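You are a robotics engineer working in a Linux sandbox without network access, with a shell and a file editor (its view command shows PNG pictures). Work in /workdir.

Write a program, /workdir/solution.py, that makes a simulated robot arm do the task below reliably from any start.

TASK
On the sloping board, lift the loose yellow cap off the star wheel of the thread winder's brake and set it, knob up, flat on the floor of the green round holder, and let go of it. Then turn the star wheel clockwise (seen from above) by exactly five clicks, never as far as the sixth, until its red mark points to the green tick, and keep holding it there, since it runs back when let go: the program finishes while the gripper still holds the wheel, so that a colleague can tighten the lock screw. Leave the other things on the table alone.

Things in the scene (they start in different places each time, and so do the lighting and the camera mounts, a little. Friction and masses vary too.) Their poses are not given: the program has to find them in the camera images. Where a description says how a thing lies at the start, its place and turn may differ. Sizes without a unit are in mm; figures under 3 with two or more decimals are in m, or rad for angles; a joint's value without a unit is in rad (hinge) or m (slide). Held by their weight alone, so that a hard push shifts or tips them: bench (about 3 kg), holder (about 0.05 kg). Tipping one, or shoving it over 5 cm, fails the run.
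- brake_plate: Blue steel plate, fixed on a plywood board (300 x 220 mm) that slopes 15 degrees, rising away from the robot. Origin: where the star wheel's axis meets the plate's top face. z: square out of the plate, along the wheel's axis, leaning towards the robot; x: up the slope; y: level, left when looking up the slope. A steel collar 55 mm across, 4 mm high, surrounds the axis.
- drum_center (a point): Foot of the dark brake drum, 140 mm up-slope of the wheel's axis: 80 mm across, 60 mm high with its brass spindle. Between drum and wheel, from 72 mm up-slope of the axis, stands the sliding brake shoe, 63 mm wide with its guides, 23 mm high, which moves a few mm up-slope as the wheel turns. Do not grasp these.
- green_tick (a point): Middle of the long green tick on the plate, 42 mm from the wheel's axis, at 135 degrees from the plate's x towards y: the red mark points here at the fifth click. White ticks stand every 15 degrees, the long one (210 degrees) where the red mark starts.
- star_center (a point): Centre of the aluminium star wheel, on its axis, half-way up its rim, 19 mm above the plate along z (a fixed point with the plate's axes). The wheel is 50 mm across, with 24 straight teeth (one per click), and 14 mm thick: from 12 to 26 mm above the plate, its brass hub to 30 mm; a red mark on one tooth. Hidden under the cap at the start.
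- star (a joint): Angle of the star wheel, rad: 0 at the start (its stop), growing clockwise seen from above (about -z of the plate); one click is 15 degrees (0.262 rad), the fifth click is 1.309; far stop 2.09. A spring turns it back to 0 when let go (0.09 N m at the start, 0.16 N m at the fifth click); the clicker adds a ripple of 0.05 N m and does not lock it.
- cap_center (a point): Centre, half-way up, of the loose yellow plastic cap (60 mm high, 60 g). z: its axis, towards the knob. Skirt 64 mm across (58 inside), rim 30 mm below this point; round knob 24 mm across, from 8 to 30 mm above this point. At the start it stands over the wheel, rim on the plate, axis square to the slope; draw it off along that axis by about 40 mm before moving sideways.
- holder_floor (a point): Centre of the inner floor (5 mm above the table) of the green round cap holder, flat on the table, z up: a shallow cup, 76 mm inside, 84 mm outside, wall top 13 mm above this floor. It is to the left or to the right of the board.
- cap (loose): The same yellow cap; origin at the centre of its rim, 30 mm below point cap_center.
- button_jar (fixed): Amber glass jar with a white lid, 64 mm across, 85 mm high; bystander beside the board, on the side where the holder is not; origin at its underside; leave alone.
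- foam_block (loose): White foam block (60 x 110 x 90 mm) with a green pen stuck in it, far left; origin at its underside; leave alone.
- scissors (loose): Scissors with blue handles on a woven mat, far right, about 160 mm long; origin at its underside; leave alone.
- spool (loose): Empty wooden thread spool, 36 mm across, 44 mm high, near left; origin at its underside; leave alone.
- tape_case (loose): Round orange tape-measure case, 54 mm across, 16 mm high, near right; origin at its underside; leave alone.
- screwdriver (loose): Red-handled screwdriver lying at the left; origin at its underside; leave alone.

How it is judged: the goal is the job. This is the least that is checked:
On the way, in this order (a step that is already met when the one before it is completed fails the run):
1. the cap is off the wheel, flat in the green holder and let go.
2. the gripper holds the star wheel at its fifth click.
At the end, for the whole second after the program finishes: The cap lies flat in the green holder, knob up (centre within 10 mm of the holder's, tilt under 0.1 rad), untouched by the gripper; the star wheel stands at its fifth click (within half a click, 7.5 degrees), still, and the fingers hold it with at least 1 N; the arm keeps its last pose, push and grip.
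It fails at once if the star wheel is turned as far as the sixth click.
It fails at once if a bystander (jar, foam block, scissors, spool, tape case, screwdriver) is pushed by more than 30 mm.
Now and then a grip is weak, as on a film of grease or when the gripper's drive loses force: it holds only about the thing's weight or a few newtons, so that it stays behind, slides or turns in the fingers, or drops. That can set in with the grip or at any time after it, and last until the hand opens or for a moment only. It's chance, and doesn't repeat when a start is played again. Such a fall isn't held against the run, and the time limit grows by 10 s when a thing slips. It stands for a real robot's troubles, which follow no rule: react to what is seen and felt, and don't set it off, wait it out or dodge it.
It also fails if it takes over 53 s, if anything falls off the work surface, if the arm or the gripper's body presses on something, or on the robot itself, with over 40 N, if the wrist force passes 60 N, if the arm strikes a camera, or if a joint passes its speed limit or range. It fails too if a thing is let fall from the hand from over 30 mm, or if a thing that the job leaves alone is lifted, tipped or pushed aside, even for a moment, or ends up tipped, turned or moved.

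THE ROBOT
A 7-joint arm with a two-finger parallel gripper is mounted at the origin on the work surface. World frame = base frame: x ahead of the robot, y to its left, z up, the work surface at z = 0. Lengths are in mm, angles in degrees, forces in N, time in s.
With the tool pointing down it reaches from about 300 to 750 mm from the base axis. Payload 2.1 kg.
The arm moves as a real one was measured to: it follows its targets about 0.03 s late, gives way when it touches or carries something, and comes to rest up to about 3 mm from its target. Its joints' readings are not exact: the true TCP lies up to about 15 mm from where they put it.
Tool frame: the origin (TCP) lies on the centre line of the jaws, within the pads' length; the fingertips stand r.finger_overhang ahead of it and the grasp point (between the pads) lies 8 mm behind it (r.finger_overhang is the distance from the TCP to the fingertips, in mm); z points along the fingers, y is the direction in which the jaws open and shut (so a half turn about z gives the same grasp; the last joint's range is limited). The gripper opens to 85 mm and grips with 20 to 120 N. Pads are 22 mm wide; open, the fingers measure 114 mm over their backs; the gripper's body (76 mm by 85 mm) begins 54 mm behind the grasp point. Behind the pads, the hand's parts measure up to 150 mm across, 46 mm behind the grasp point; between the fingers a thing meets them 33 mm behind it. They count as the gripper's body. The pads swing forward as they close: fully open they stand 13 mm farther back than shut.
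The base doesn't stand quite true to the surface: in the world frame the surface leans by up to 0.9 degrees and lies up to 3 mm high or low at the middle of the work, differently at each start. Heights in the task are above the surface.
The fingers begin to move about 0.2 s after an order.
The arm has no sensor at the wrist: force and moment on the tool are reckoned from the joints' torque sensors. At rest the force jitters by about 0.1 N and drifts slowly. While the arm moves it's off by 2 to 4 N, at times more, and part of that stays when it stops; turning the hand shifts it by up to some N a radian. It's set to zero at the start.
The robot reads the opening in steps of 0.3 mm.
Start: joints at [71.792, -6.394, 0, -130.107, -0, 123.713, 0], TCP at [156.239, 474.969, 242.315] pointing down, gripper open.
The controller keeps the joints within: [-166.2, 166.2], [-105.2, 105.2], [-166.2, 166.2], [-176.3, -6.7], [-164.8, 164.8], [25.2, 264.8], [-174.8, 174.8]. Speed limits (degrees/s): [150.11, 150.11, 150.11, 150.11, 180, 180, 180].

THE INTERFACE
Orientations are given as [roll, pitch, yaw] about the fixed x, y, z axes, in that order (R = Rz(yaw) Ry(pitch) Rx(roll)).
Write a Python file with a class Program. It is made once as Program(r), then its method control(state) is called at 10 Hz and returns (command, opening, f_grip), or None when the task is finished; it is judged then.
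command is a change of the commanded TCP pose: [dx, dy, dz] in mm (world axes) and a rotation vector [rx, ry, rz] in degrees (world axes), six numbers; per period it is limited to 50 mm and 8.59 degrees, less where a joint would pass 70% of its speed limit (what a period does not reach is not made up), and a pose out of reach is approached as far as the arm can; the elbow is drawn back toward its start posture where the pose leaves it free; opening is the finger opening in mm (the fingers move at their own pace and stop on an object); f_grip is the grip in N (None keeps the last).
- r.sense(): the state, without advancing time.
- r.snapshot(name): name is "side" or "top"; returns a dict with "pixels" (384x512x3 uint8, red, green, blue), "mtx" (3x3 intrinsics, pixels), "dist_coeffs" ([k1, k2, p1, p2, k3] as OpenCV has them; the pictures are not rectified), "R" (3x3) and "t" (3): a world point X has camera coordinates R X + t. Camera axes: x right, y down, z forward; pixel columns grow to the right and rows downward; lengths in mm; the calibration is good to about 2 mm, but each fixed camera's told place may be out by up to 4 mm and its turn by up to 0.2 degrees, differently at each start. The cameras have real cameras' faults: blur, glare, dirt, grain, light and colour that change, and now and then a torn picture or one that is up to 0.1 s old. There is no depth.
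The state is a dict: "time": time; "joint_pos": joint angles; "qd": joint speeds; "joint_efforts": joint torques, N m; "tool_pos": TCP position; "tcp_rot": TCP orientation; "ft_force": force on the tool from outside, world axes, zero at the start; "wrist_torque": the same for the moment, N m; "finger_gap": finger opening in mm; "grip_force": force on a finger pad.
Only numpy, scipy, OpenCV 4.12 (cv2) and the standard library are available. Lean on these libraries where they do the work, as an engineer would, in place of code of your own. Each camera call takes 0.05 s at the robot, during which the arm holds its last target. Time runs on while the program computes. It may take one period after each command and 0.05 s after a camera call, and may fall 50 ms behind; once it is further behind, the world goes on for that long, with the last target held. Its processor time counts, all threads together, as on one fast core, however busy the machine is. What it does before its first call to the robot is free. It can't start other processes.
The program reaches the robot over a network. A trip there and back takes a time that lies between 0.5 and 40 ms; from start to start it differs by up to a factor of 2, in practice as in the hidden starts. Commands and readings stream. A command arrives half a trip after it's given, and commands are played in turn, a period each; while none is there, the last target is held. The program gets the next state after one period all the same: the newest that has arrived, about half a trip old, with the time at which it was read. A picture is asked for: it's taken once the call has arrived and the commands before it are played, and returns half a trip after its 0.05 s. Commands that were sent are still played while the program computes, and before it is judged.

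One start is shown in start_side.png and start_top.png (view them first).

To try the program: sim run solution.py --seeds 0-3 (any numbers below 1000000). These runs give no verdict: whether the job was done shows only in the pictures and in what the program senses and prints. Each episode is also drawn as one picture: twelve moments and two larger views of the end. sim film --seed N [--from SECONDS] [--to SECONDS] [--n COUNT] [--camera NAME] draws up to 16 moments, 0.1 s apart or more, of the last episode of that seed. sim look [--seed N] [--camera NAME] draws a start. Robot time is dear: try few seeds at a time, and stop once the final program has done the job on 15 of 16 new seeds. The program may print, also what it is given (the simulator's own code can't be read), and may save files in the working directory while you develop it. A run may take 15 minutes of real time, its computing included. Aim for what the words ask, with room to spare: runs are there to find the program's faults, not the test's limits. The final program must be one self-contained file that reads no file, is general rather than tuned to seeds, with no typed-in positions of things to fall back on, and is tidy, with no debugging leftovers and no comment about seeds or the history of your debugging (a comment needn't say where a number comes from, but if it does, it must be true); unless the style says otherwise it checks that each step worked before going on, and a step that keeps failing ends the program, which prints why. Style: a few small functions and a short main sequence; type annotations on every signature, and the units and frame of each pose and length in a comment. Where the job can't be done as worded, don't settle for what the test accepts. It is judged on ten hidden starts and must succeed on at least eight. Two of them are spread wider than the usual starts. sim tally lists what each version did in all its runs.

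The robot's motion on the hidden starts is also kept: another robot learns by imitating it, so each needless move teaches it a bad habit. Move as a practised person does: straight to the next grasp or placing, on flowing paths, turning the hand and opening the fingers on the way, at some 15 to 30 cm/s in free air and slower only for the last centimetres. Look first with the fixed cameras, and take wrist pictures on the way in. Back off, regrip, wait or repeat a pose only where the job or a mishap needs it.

View /workdir/start_side.png

View /workdir/start_top.png

```bash
cd /workdir; ls -la; sim --help; sim run --help; sim look --help; sim film --help; nproc; python3 -c "import cv2,scipy,numpy;print(cv2.__version__,scipy.__version__,numpy.__version__)"
```

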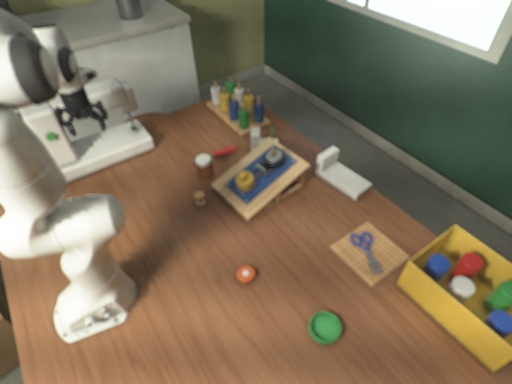

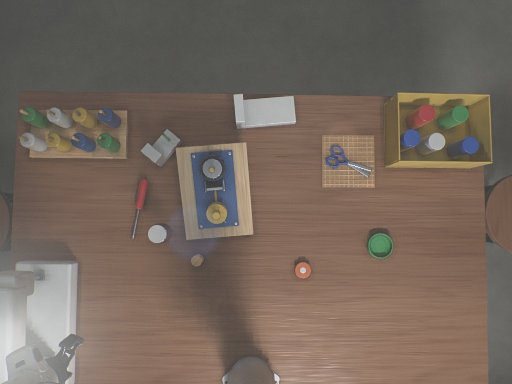

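```text
total 476
drwxr-xr-x  3 agent agent   4096 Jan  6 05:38 .
drwxr-xr-x 23 root  root    4096 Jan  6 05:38 ..
drwxr-xr-x  2 agent agent   4096 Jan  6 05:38 pics
-rw-r--r--  1 agent agent 243977 Jan  1  1970 start_side.png
-rw-r--r--  1 agent agent 227794 Jan  1  1970 start_top.png
usage: sim [-h] {run,look,film,tally} ...

positional arguments:
  {run,look,film,tally}

options:
  -h, --help            show this help message and exit
usage: sim run [-h] [--seeds SEEDS] [--film] program

positional arguments:
  program

options:
  -h, --help     show this help message and exit
  --seeds SEEDS
  --film
usage: sim look [-h] [--seed SEED] [--camera CAMERA]

options:
  -h, --help       show this help message and exit
  --seed SEED
  --camera CAMERA
usage: sim film [-h] [--seed SEED] [--from START] [--to STOP] [--n N]
                [--camera CAMERA]

options:
  -h, --help       show this help message and exit
  --seed SEED
  --from START
  --to STOP
  --n N
  --camera CAMERA
4
4.12.0 1.16.1 2.3.5
```

```bash
cd /workdir; mkdir -p dev; cat > dev/grab.py <<'E'
import numpy as np, pickle, os, time
class Program:
    def __init__(s,r):
        s.r=r
        d={'state':r.sense(),'top':[r.snapshot('top') for _ in range(4)],'side':[r.snapshot('side') for _ in range(4)]}
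        print(r.finger_overhang,[a for a in dir(r) if a[0]!='_'],d['state'],r.sense()['time'])
        for k in ('top','side'):
            print({a:b for a,b in d[k][0].items() if a!='pixels'})
        n=len([f for f in os.listdir('/workdir/dev') if f.startswith('g_')])
        pickle.dump(d,open('/workdir/dev/g_%d.pkl'%int(abs(d['top'][0]['t'][0])*1000),'wb'))
    def control(s,st): return None
E
time sim run dev/grab.py --seeds 0-1; ls dev pics
```

```text
seed 0: ran (1.77 s)
  peaks (forces smoothed over 0.04 s; joint_speed as a share of its limit): {'wrist_N': 0.02, 'joint_speed': 0.0}
  printed:
    11.0 ['PlanningError', 'finger_overhang', 'sense', 'snapshot'] {'time': 0.0, 'joint_pos': array([ 7.17812167e+01, -6.44167652e+00,  1.23849741e-04, -1.30247426e+02,
           -3.74651602e-03,  1.23738696e+02,  1.24561023e-04]), 'qd': array([-0.13052987, -0.05672093, -0.11409681, -0.01770126,  0.06110183,
            0.1924023 ,  0.02126711]), 'joint_efforts': array([-8.53556703e-03, -2.73796811e+01, -1.11071055e-01,  2.35548255e+01,
            6.59152799e-01,  2.57372929e+00,  1.00045084e-01]), 'tool_pos': array([156.07951207, 474.16127008, 241.66004874]), 'tcp_rot': array([1.79996873e+02, 6.70544516e-02, 7.17832960e+01]), 'ft_force': array([0., 0., 0.]), 'wrist_torque': array([-0.00225132, -0.00145624, -0.00338634]), 'grip_force': 0.0, 'finger_gap': 85.39999999999999} 0.4667
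    {'mtx': array([[370.49066667,   0.        , 255.66533333],
           [  0.        , 370.33066667, 195.948     ],
           [  0.        ,   0.        ,   1.        ]]), 'dist_coeffs': array([-7.390e-03, -5.318e-02, -5.800e-04,  2.000e-05,  3.621e-02]), 'R': array([[-0.00593369, -0.99996431, -0.00601404],
           [-0.99751898,  0.00634085, -0.07011195],
           [ 0.07014758,  0.00558309, -0.997521  ]]), 't': array([1.01347689e+00, 5.85047818e+02, 1.18205242e+03])}
    {'mtx': array([[345.12      ,   0.        , 263.21733333],
           [  0.        , 344.74666667, 191.98      ],
           [  0.        ,   0.        ,   1.        ]]), 'dist_coeffs': array([-5.457e-02,  6.415e-02,  2.800e-04, -1.000e-05, -2.073e-02]), 'R': array([[ 0.80482602, -0.59350819,  0.0017619 ],
           [-0.40824014, -0.55574345, -0.72421627],
           [ 0.43080746,  0.58214882, -0.68957065]]), 't': array([-471.31382054,  296.24409312,  967.11048149])}
seed 1: ran (1.77 s)
  peaks (forces smoothed over 0.04 s; joint_speed as a share of its limit): {'wrist_N': 0.03, 'joint_speed': 0.0}
  printed:
    11.0 ['PlanningError', 'finger_overhang', 'sense', 'snapshot'] {'time': 0.0, 'joint_pos': array([ 7.17834268e+01, -6.44143283e+00,  3.05178224e-05, -1.30247312e+02,
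           -3.80127578e-03,  1.23738809e+02, -2.95360304e-05]), 'qd': array([-0.10146884, -0.03298756,  0.12059106,  0.09076843,  0.06404765,
            0.09524844,  0.0491789 ]), 'joint_efforts': array([ -0.264923  , -27.04095602,  -0.38342571,  23.68463102,
             0.67582987,   2.60580558,   0.10199173]), 'tool_pos': array([156.06243537, 474.16791248, 241.65900176]), 'tcp_rot': array([1.79996838e+02, 6.70707995e-02, 7.17855979e+01]), 'ft_force': array([0., 0., 0.]), 'wrist_torque': array([ 0.00334167, -0.0076456 ,  0.00226203]), 'grip_force': 0.0, 'finger_gap': 85.39999999999999} 0.4667
    {'mtx': array([[370.49066667,   0.        , 255.66533333],
           [  0.        , 370.33066667, 195.948     ],
           [  0.        ,   0.        ,   1.        ]]), 'dist_coeffs': array([-7.390e-03, -5.318e-02, -5.800e-04,  2.000e-05,  3.621e-02]), 'R': array([[-0.02053995, -0.99978824,  0.00125557],
           [-0.99756038,  0.02041035, -0.06675861],
           [ 0.06671884, -0.00262373, -0.99776837]]), 't': array([  20.11730914,  581.31657025, 1205.65673422])}
    {'mtx': array([[345.12      ,   0.        , 263.21733333],
           [  0.        , 344.74666667, 191.98      ],
           [  0.        ,   0.        ,   1.        ]]), 'dist_coeffs': array([-5.457e-02,  6.415e-02,  2.800e-04, -1.000e-05, -2.073e-02]), 'R': array([[ 0.79008237, -0.61235799, -0.02806318],
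           [-0.44961412, -0.54777168, -0.7055447 ],
           [ 0.41667373,  0.57005603, -0.70810955]]), 't': array([-449.79069055,  323.16299337,  976.52523423])}
2 run
dev:
g_1013.pkl
g_20117.pkl
grab.py

pics:

real	0m6.110s
user	0m0.032s
sys	0m0.000s
```

```bash
cd /workdir; time sim run dev/grab.py --seeds 2-11 >/dev/null; ls dev pics; cat > dev/v.py <<'E'
import pickle,glob,cv2,numpy as np
fs=sorted(glob.glob('/workdir/dev/g_*.pkl'))
for cam in('top','side'):
    ims=[pickle.load(open(f,'rb'))[cam][0]['pixels'] for f in fs]
    m=np.vstack([np.hstack(ims[i:i+3]) for i in range(0,12,3)])
    cv2.imwrite(f'/workdir/dev/m_{cam}.png',m[...,::-1])
E
python3 dev/v.py; sim look --seed 0; sim look --seed 0 --camera wrist
```

View /workdir/dev/m_top.png

View /workdir/dev/m_side.png

```text
dev:
g_1013.pkl
g_11161.pkl
g_12301.pkl
g_12326.pkl
g_19045.pkl
g_19479.pkl
g_20117.pkl
g_23719.pkl
g_25962.pkl
g_7010.pkl
g_8177.pkl
g_8339.pkl
grab.py

pics:
picture: /workdir/pics/look_1.png

real	0m19.710s
user	0m0.022s
sys	0m0.005s
refused: cameras: side, top
```

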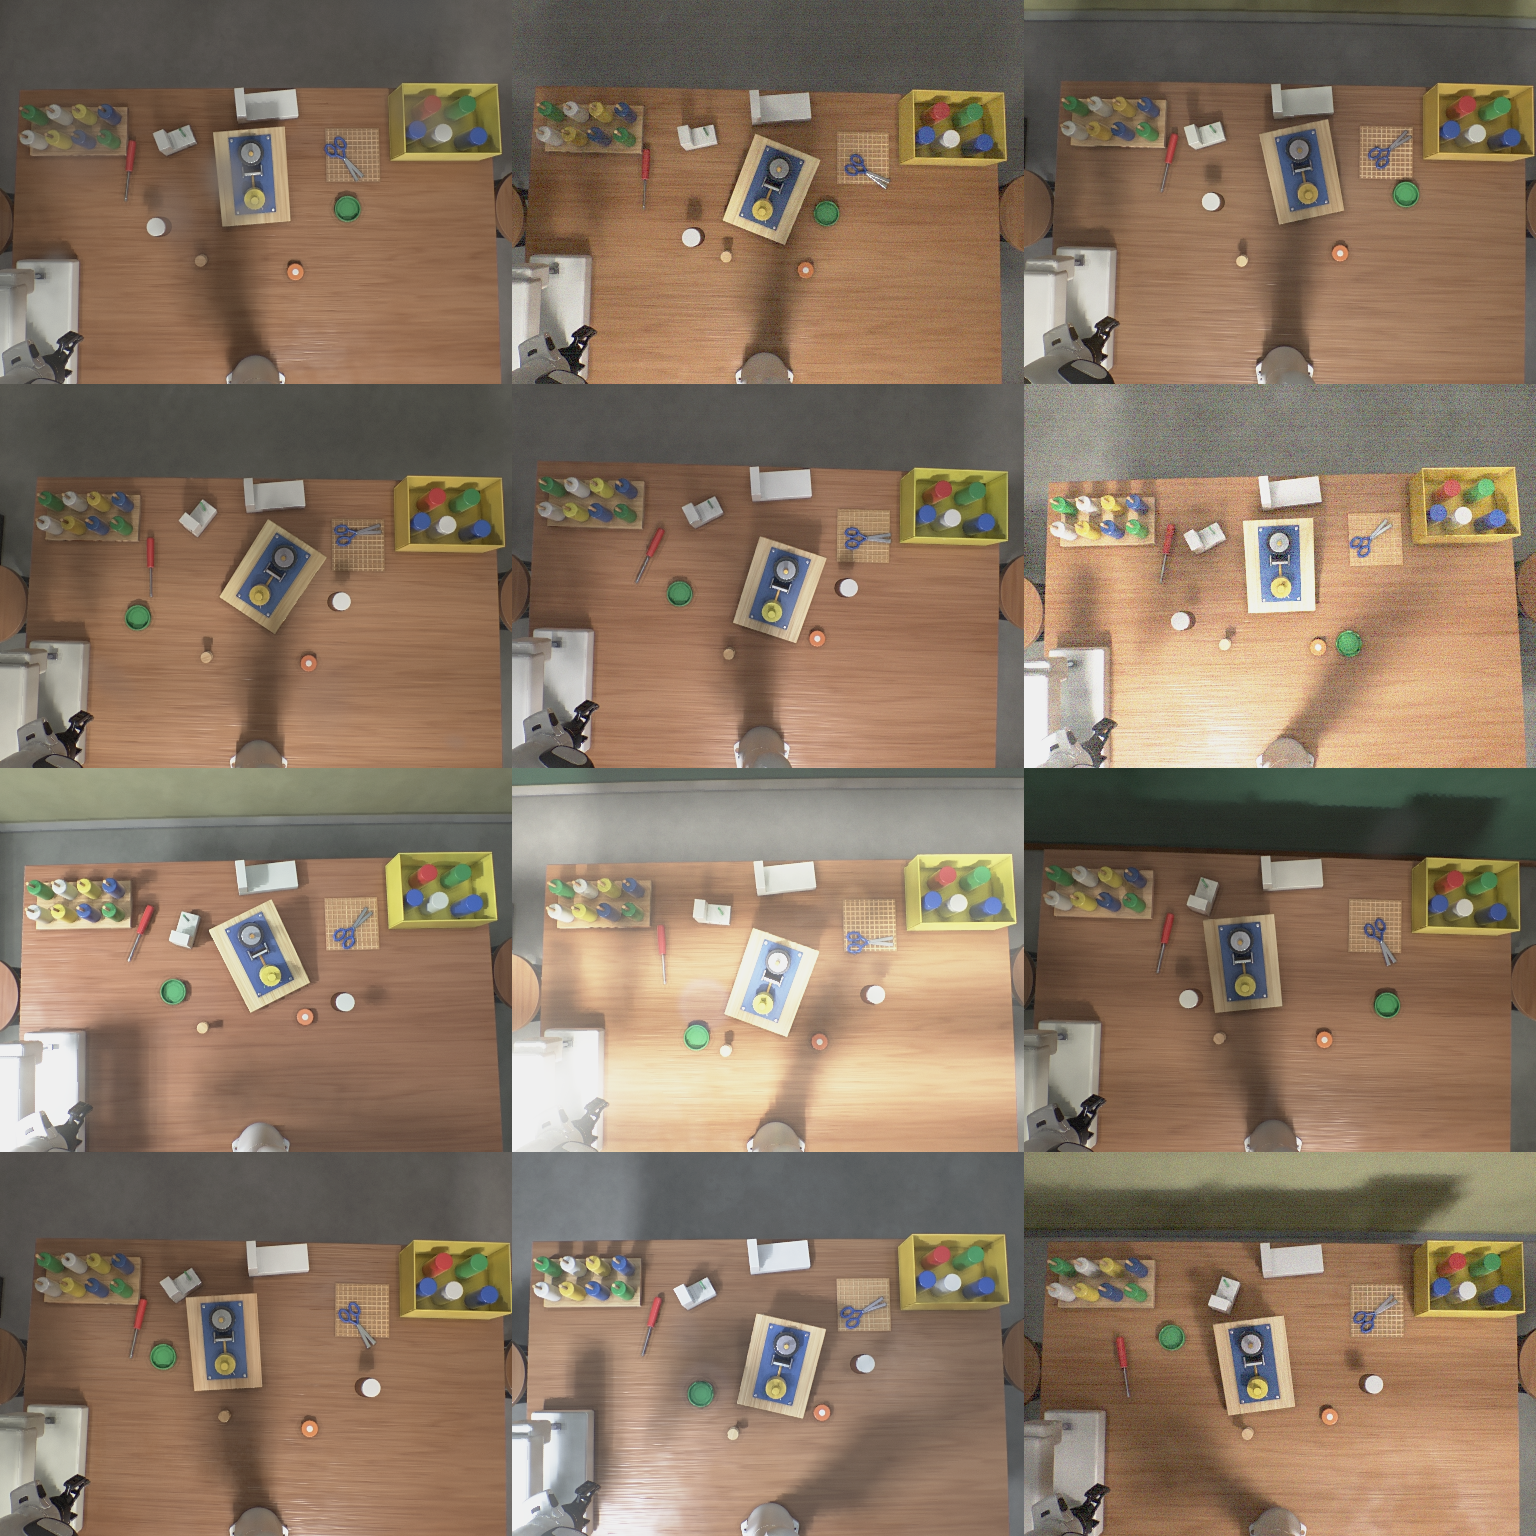

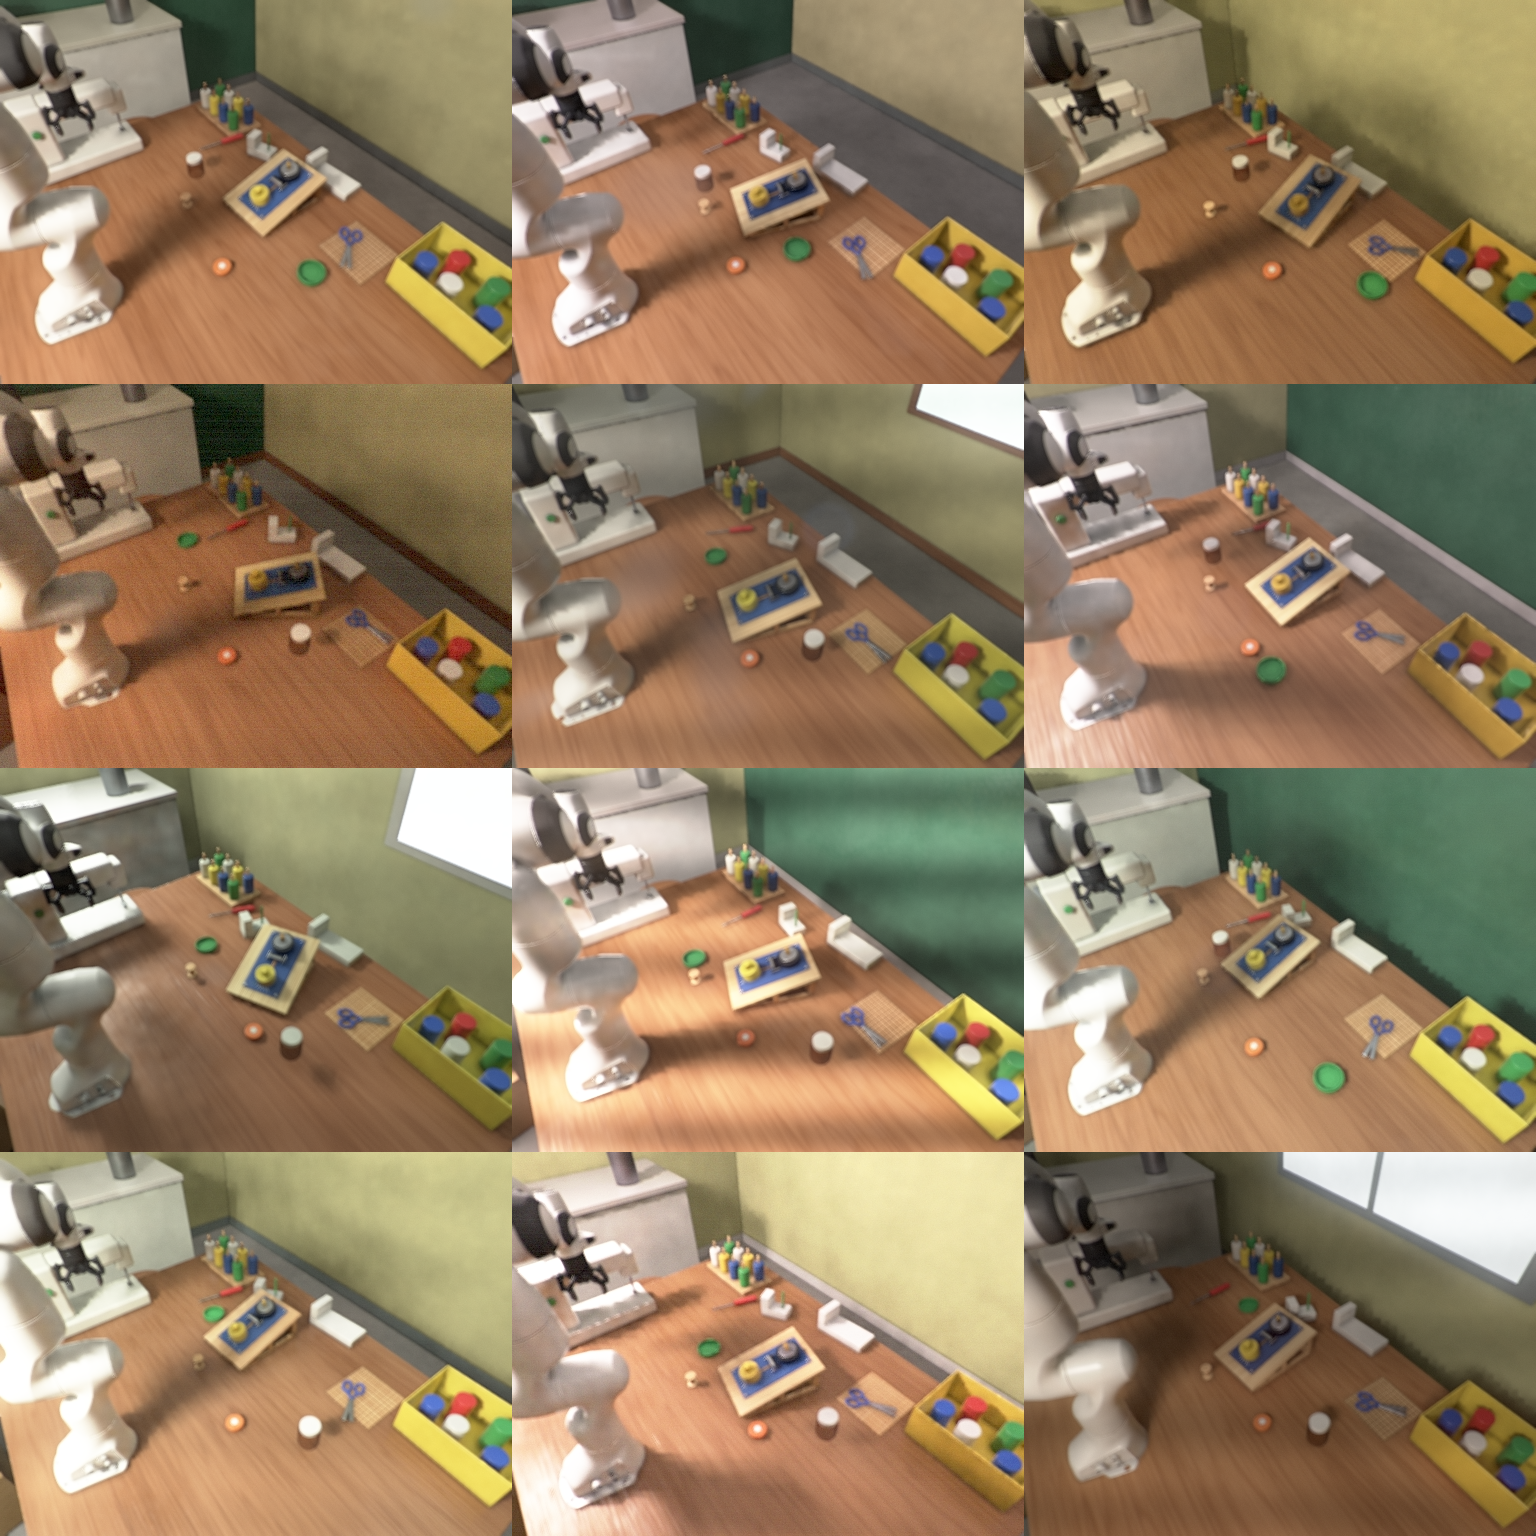

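```bash
cd /workdir; cat > dev/v2.py <<'E'
import pickle,glob,cv2,numpy as np
fs=sorted(glob.glob('/workdir/dev/g_*.pkl'))
for cam in('top','side'):
    ims=[]
    for f in fs:
        d=pickle.load(open(f,'rb'))[cam]
        im=np.mean([x['pixels'] for x in d],0).astype(np.uint8)
        c=im[120:250,190:320] if cam=='top' else im[135:265,210:340]
        ims.append(cv2.resize(c,None,fx=4,fy=4,interpolation=cv2.INTER_CUBIC))
    m=np.vstack([np.hstack(ims[i:i+3]) for i in range(0,12,3)])
    cv2.imwrite(f'/workdir/dev/m_{cam}.png',m[...,::-1])
E
python3 dev/v2.py
```

View /workdir/dev/m_top.png

View /workdir/dev/m_side.png

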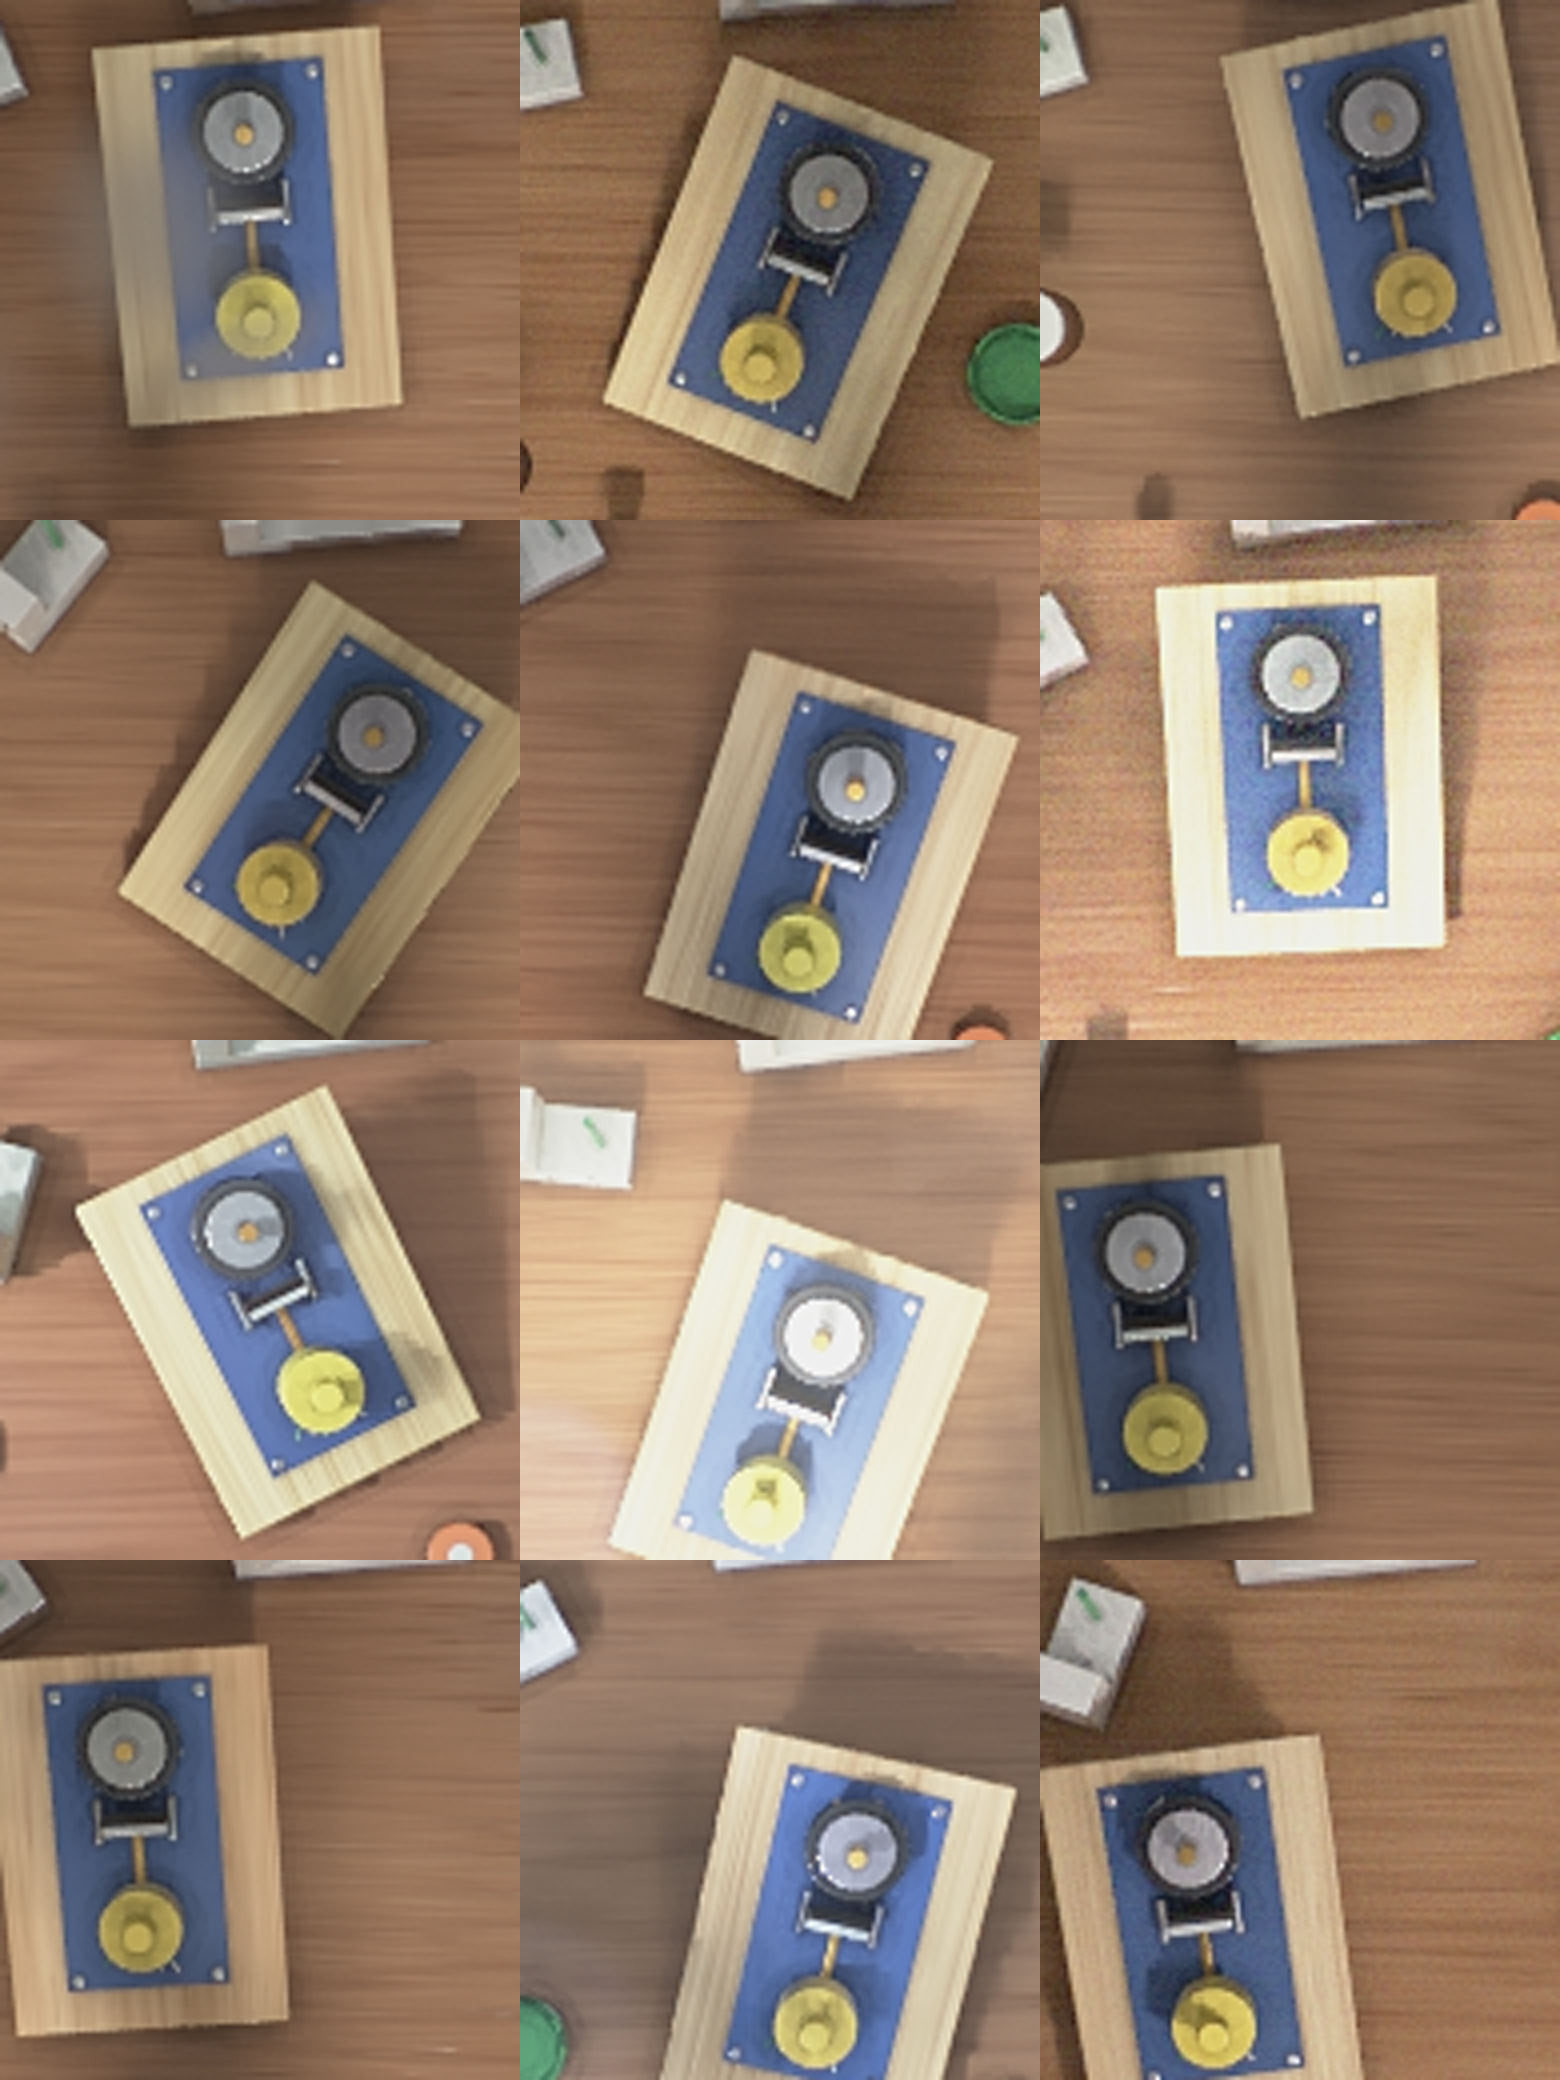

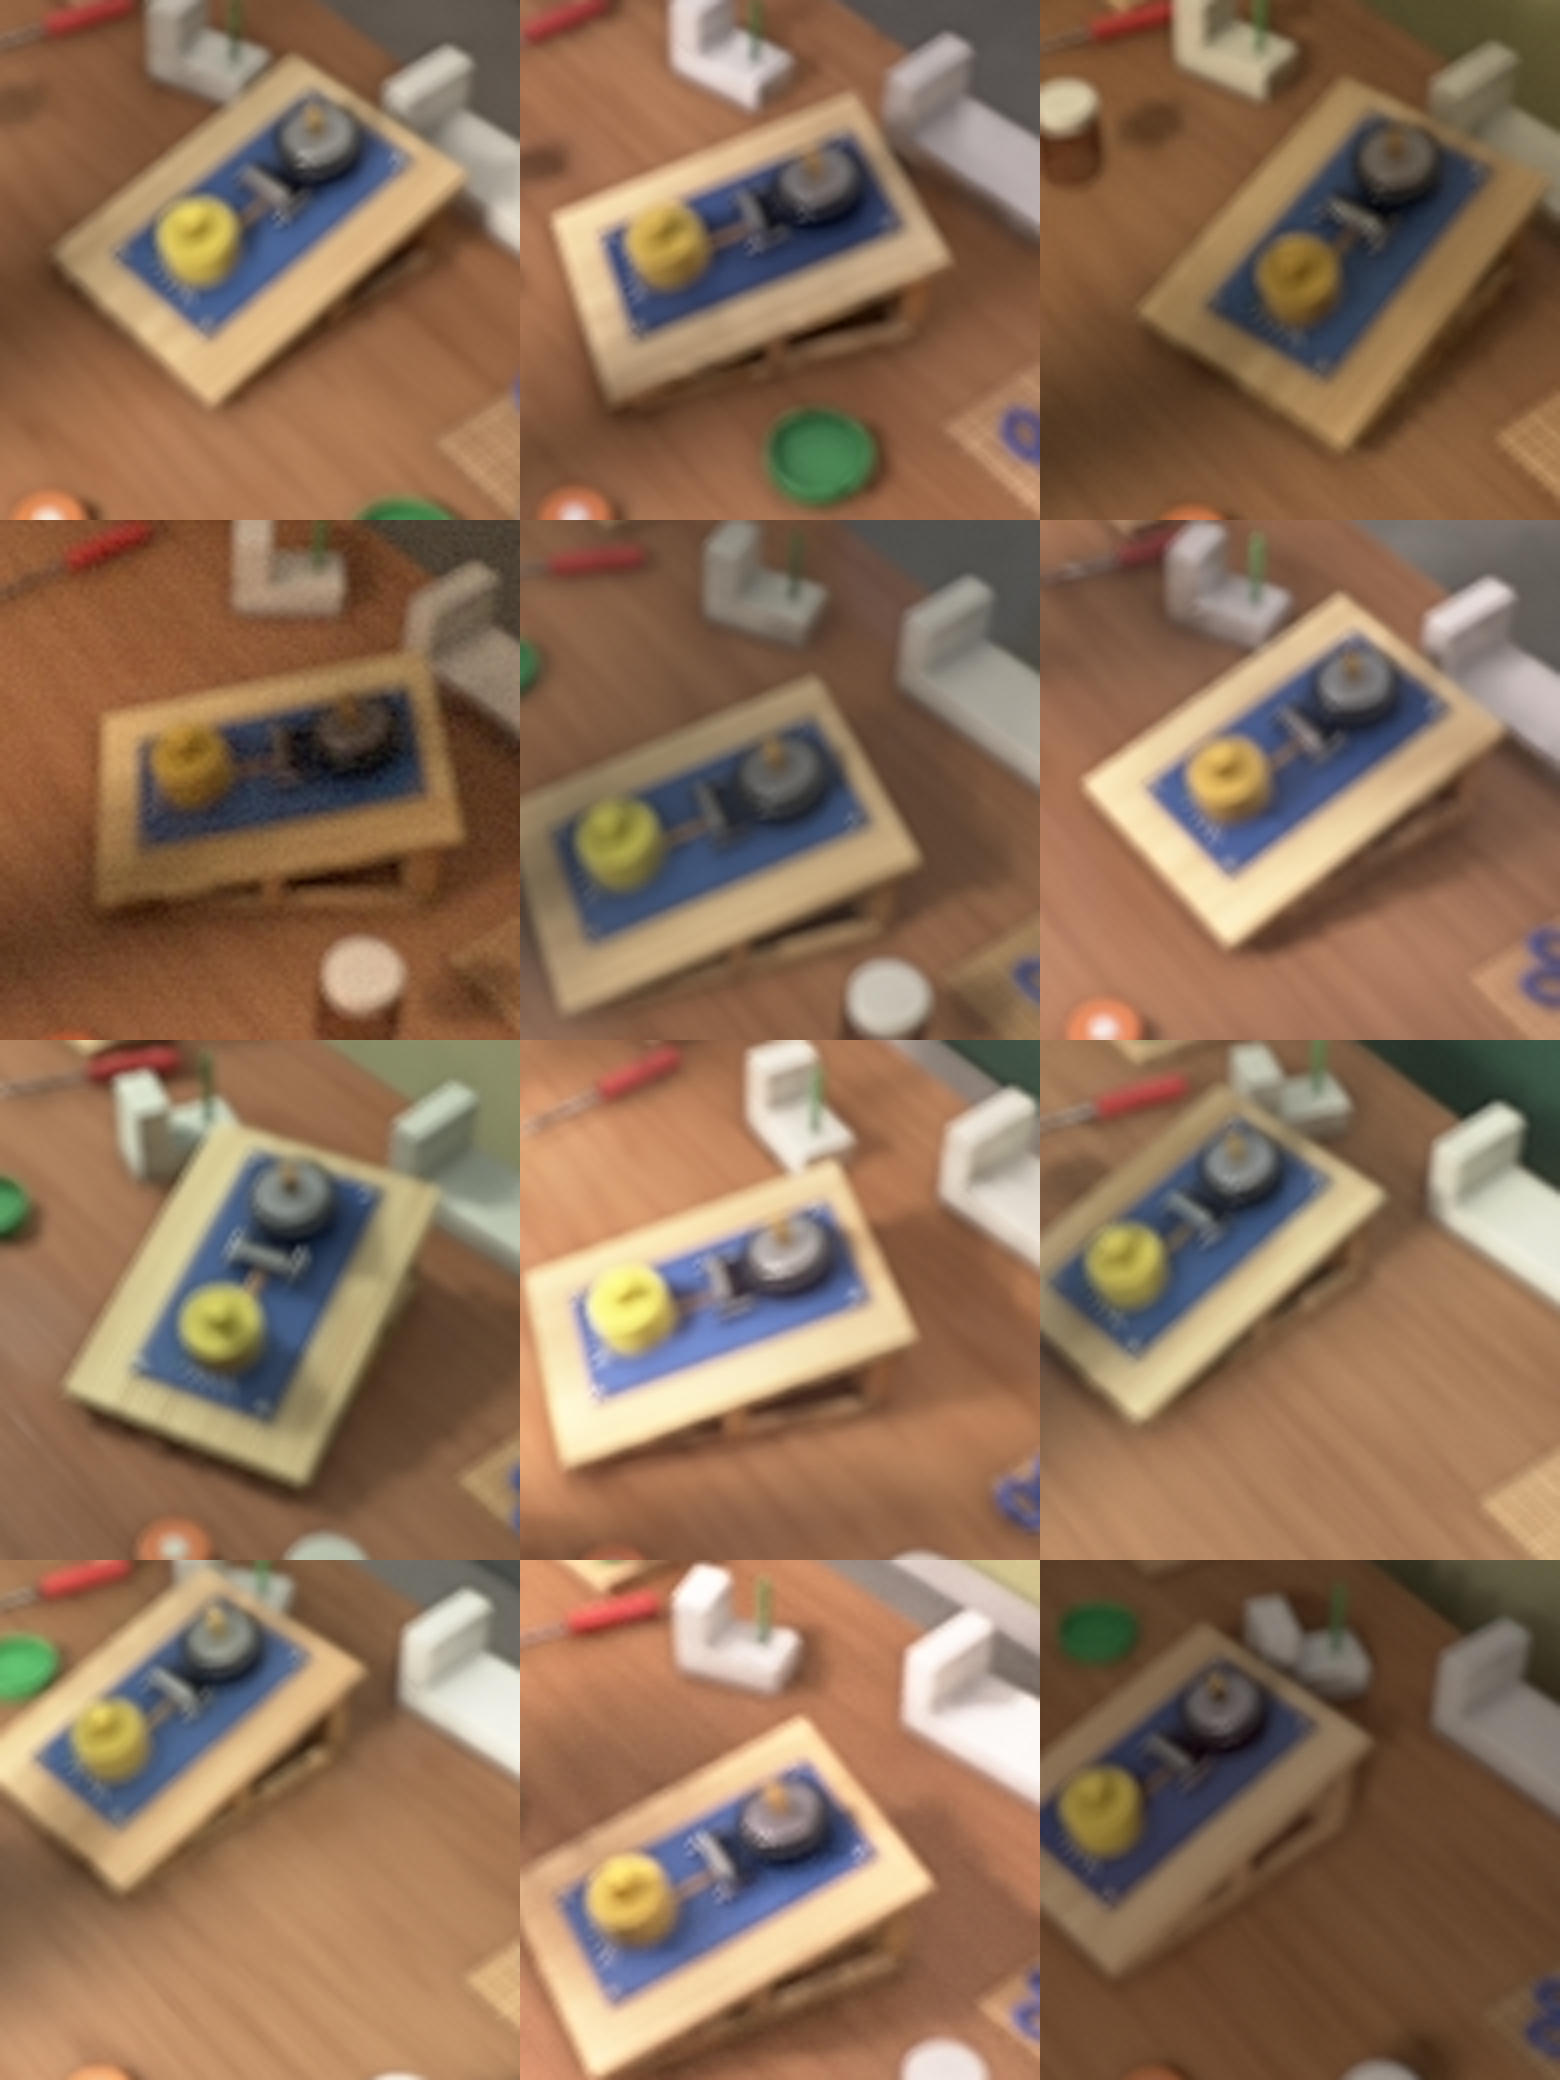

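```bash
cd /workdir; cat > dev/fit0.py <<'E'
import pickle,glob,cv2,numpy as np
from scipy.optimize import least_squares
from scipy.ndimage import map_coordinates
from scipy.spatial.transform import Rotation as Ro
np.set_printoptions(precision=1,suppress=True,linewidth=200)
def proj(c,X):
    return cv2.projectPoints(np.asarray(X,float).reshape(-1,3),cv2.Rodrigues(c['R'])[0],c['t'],c['mtx'],c['dist_coeffs'])[0][:,0]
def back(c,uv,z):
    n=cv2.undistortPoints(np.asarray(uv,float).reshape(-1,1,2),c['mtx'],c['dist_coeffs'])[:,0]
    d=np.c_[n,np.ones(len(n))]@c['R'];o=-c['R'].T@c['t']
    return o+d*((z-o[2])/d[:,2])[:,None]
def Rp(y): return Ro.from_euler('ZY',[y,-np.radians(15)]).as_matrix()
def rect(L,W,n=20):
    s=np.linspace(-.45,.45,n);P=[];N=[]
    for sg in(1,-1):
        P+=[[sg*L/2,a*W,0] for a in s]+[[a*L,sg*W/2,0] for a in s];N+=[[sg,0,0]]*n+[[0,sg,0]]*n
    return np.array(P),np.array(N,float)
def edges(c,f,P,N,rng):
    u=proj(c,P);n=proj(c,P+N)-u;n/=np.linalg.norm(n,axis=1)[:,None]
    s=np.arange(-rng,rng+.01,.1);q=u[:,None]+n[:,None]*s[None,:,None]
    v=map_coordinates(cv2.GaussianBlur(f,(0,0),.7),[q[...,1],q[...,0]],order=3)
    g=-np.gradient(v,axis=1);k=g.argmax(1)
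    return u+n*s[k][:,None],n,g.max(1)
if __name__=='__main__':
  out={}
  for fn in sorted(glob.glob('/workdir/dev/g_*.pkl')):
    d=pickle.load(open(fn,'rb'));C={k:d[k][0] for k in('top','side')}
    F={}
    for k in C:
        im=np.median([x['pixels'] for x in d[k]],0).astype(np.float32);F[k]=im[...,2]-im[...,0]
    m=cv2.morphologyEx((cv2.GaussianBlur(F['top'],(0,0),1)>20).astype(np.uint8),cv2.MORPH_CLOSE,np.ones((5,5)))
    m[:120]=0
    cs=max(cv2.findContours(m,0,1)[0],key=lambda c:cv2.contourArea(c))
    w=back(C['top'],cs[:,0],70);(cx,cy),(a,b),an=cv2.minAreaRect(w[:,:2].astype(np.float32))
    an=(an+(0 if a>b else 90)+90)%180-90
    p=np.array([cx,cy,70,np.radians(an),250,130])
    for rng in(5,3,2):
        P,N=rect(*p[4:]);E={k:edges(C[k],F[k],P@Rp(p[3]).T+p[:3],N@Rp(p[3]).T,rng) for k in C}
        def res(p):
            P,N=rect(*p[4:]);X=P@Rp(p[3]).T+p[:3]
            return np.concatenate([((proj(C[k],X)-E[k][0])*E[k][1]).sum(1)*(1 if k=='top' else .2) for k in C])
        r=least_squares(res,p,loss='cauchy',f_scale=.3);p=r.x
    print(fn[-10:],p[:3],round(np.degrees(p[3]),1),p[4:],np.median(abs(r.fun[:80])).round(2),np.median(abs(r.fun[80:]*5)).round(2),-C['top']['R'].T@C['top']['t'],-C['side']['R'].T@C['side']['t'])
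    out[fn]=p
  # rectified mean
  acc={}
  for k in('top','side'):
    a=[]
    for fn,p in out.items():
        d=pickle.load(open(fn,'rb'));im=np.median([x['pixels'] for x in d[k]],0).astype(np.float32)
        gx,gy=np.meshgrid(np.arange(170,-170,-1/3),np.arange(130,-130,-1/3),indexing='ij')
        X=np.c_[gx.ravel(),gy.ravel(),0*gx.ravel()]@Rp(p[3]).T+p[:3]
        u=proj(d[k][0],X).astype(np.float32).reshape(*gx.shape,2)
        a.append(cv2.remap(im,u,None,cv2.INTER_CUBIC))
    acc[k]=np.mean(a,0)
  cv2.imwrite('/workdir/dev/m.png',np.hstack(list(acc.values()))[...,::-1])
  pickle.dump(out,open('/workdir/dev/fit0.pk','wb'))
E
python3 dev/fit0.py
```

View /workdir/dev/m.png

```text
g_1013.pkl [647.1   7.9  67.4] 4.2 [246.3 130.3] 0.1 0.56 [ 500.7   -9.3 1220.1] [  83.6 -678.1  882.3]
_11161.pkl [605.1 -11.9  74.7] -21.2 [244.5 129.3] 0.1 0.39 [ 490.7   14.9 1244.8] [  76.6 -663.5  913.4]
_12301.pkl [642.8 -44.7  68. ] 13.4 [244.9 130. ] 0.08 0.38 [ 489.8    6.3 1241.1] [  49.9 -652.6  872. ]
_12326.pkl [602.9 -32.4  65.7] -32.8 [245.8 130. ] 0.01 0.25 [ 497.6    1.6 1246.5] [ 106.  -681.   923.7]
_19045.pkl [530.6 -39.7  74.6] -16.6 [245. 129.] 0.08 1.7 [ 533.8   -2.4 1250.9] [ 107.8 -657.4  924. ]
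_19479.pkl [638.2   3.8  69.7] 1.0 [242.9 128. ] 0.1 1.88 [ 505.9   16.2 1243.9] [ 106.1 -649.9  916.1]
_20117.pkl [607.6  -4.9  67.5] 25.3 [245.3 129.6] 0.01 1.8 [ 499.9   11.4 1241.7] [  93.8 -655.1  906.9]
_23719.pkl [523.9  10.   74.6] -20.2 [242.2 127.7] 0.06 0.8 [ 485.1    9.4 1246.8] [  84.1 -668.1  923.3]
_25962.pkl [579.1 105.8  67.9] 7.0 [246.  130.1] 0.1 0.23 [ 521.2   22.  1235.6] [ 102.3 -666.1  926.3]
g_7010.pkl [598.2 121.1  74.6] 4.8 [243.7 129.5] 0.1 0.6 [ 475.4  -12.3 1223.7] [  59.9 -686.4  893.1]
g_8177.pkl [516.  -39.1  70.7] -13.8 [244.1 128.9] 0.09 0.31 [ 495.5    6.4 1230.1] [  66.2 -669.8  893.9]
g_8339.pkl [533.6  75.6  80.5] 7.9 [244.  128.7] 0.1 0.46 [ 536.1   -7.4 1234.7] [  94.  -672.9  902.9]
[ WARN:0@7.738] global loadsave.cpp:1063 imwrite_ Unsupported depth image for selected encoder is fallbacked to CV_8U.
```

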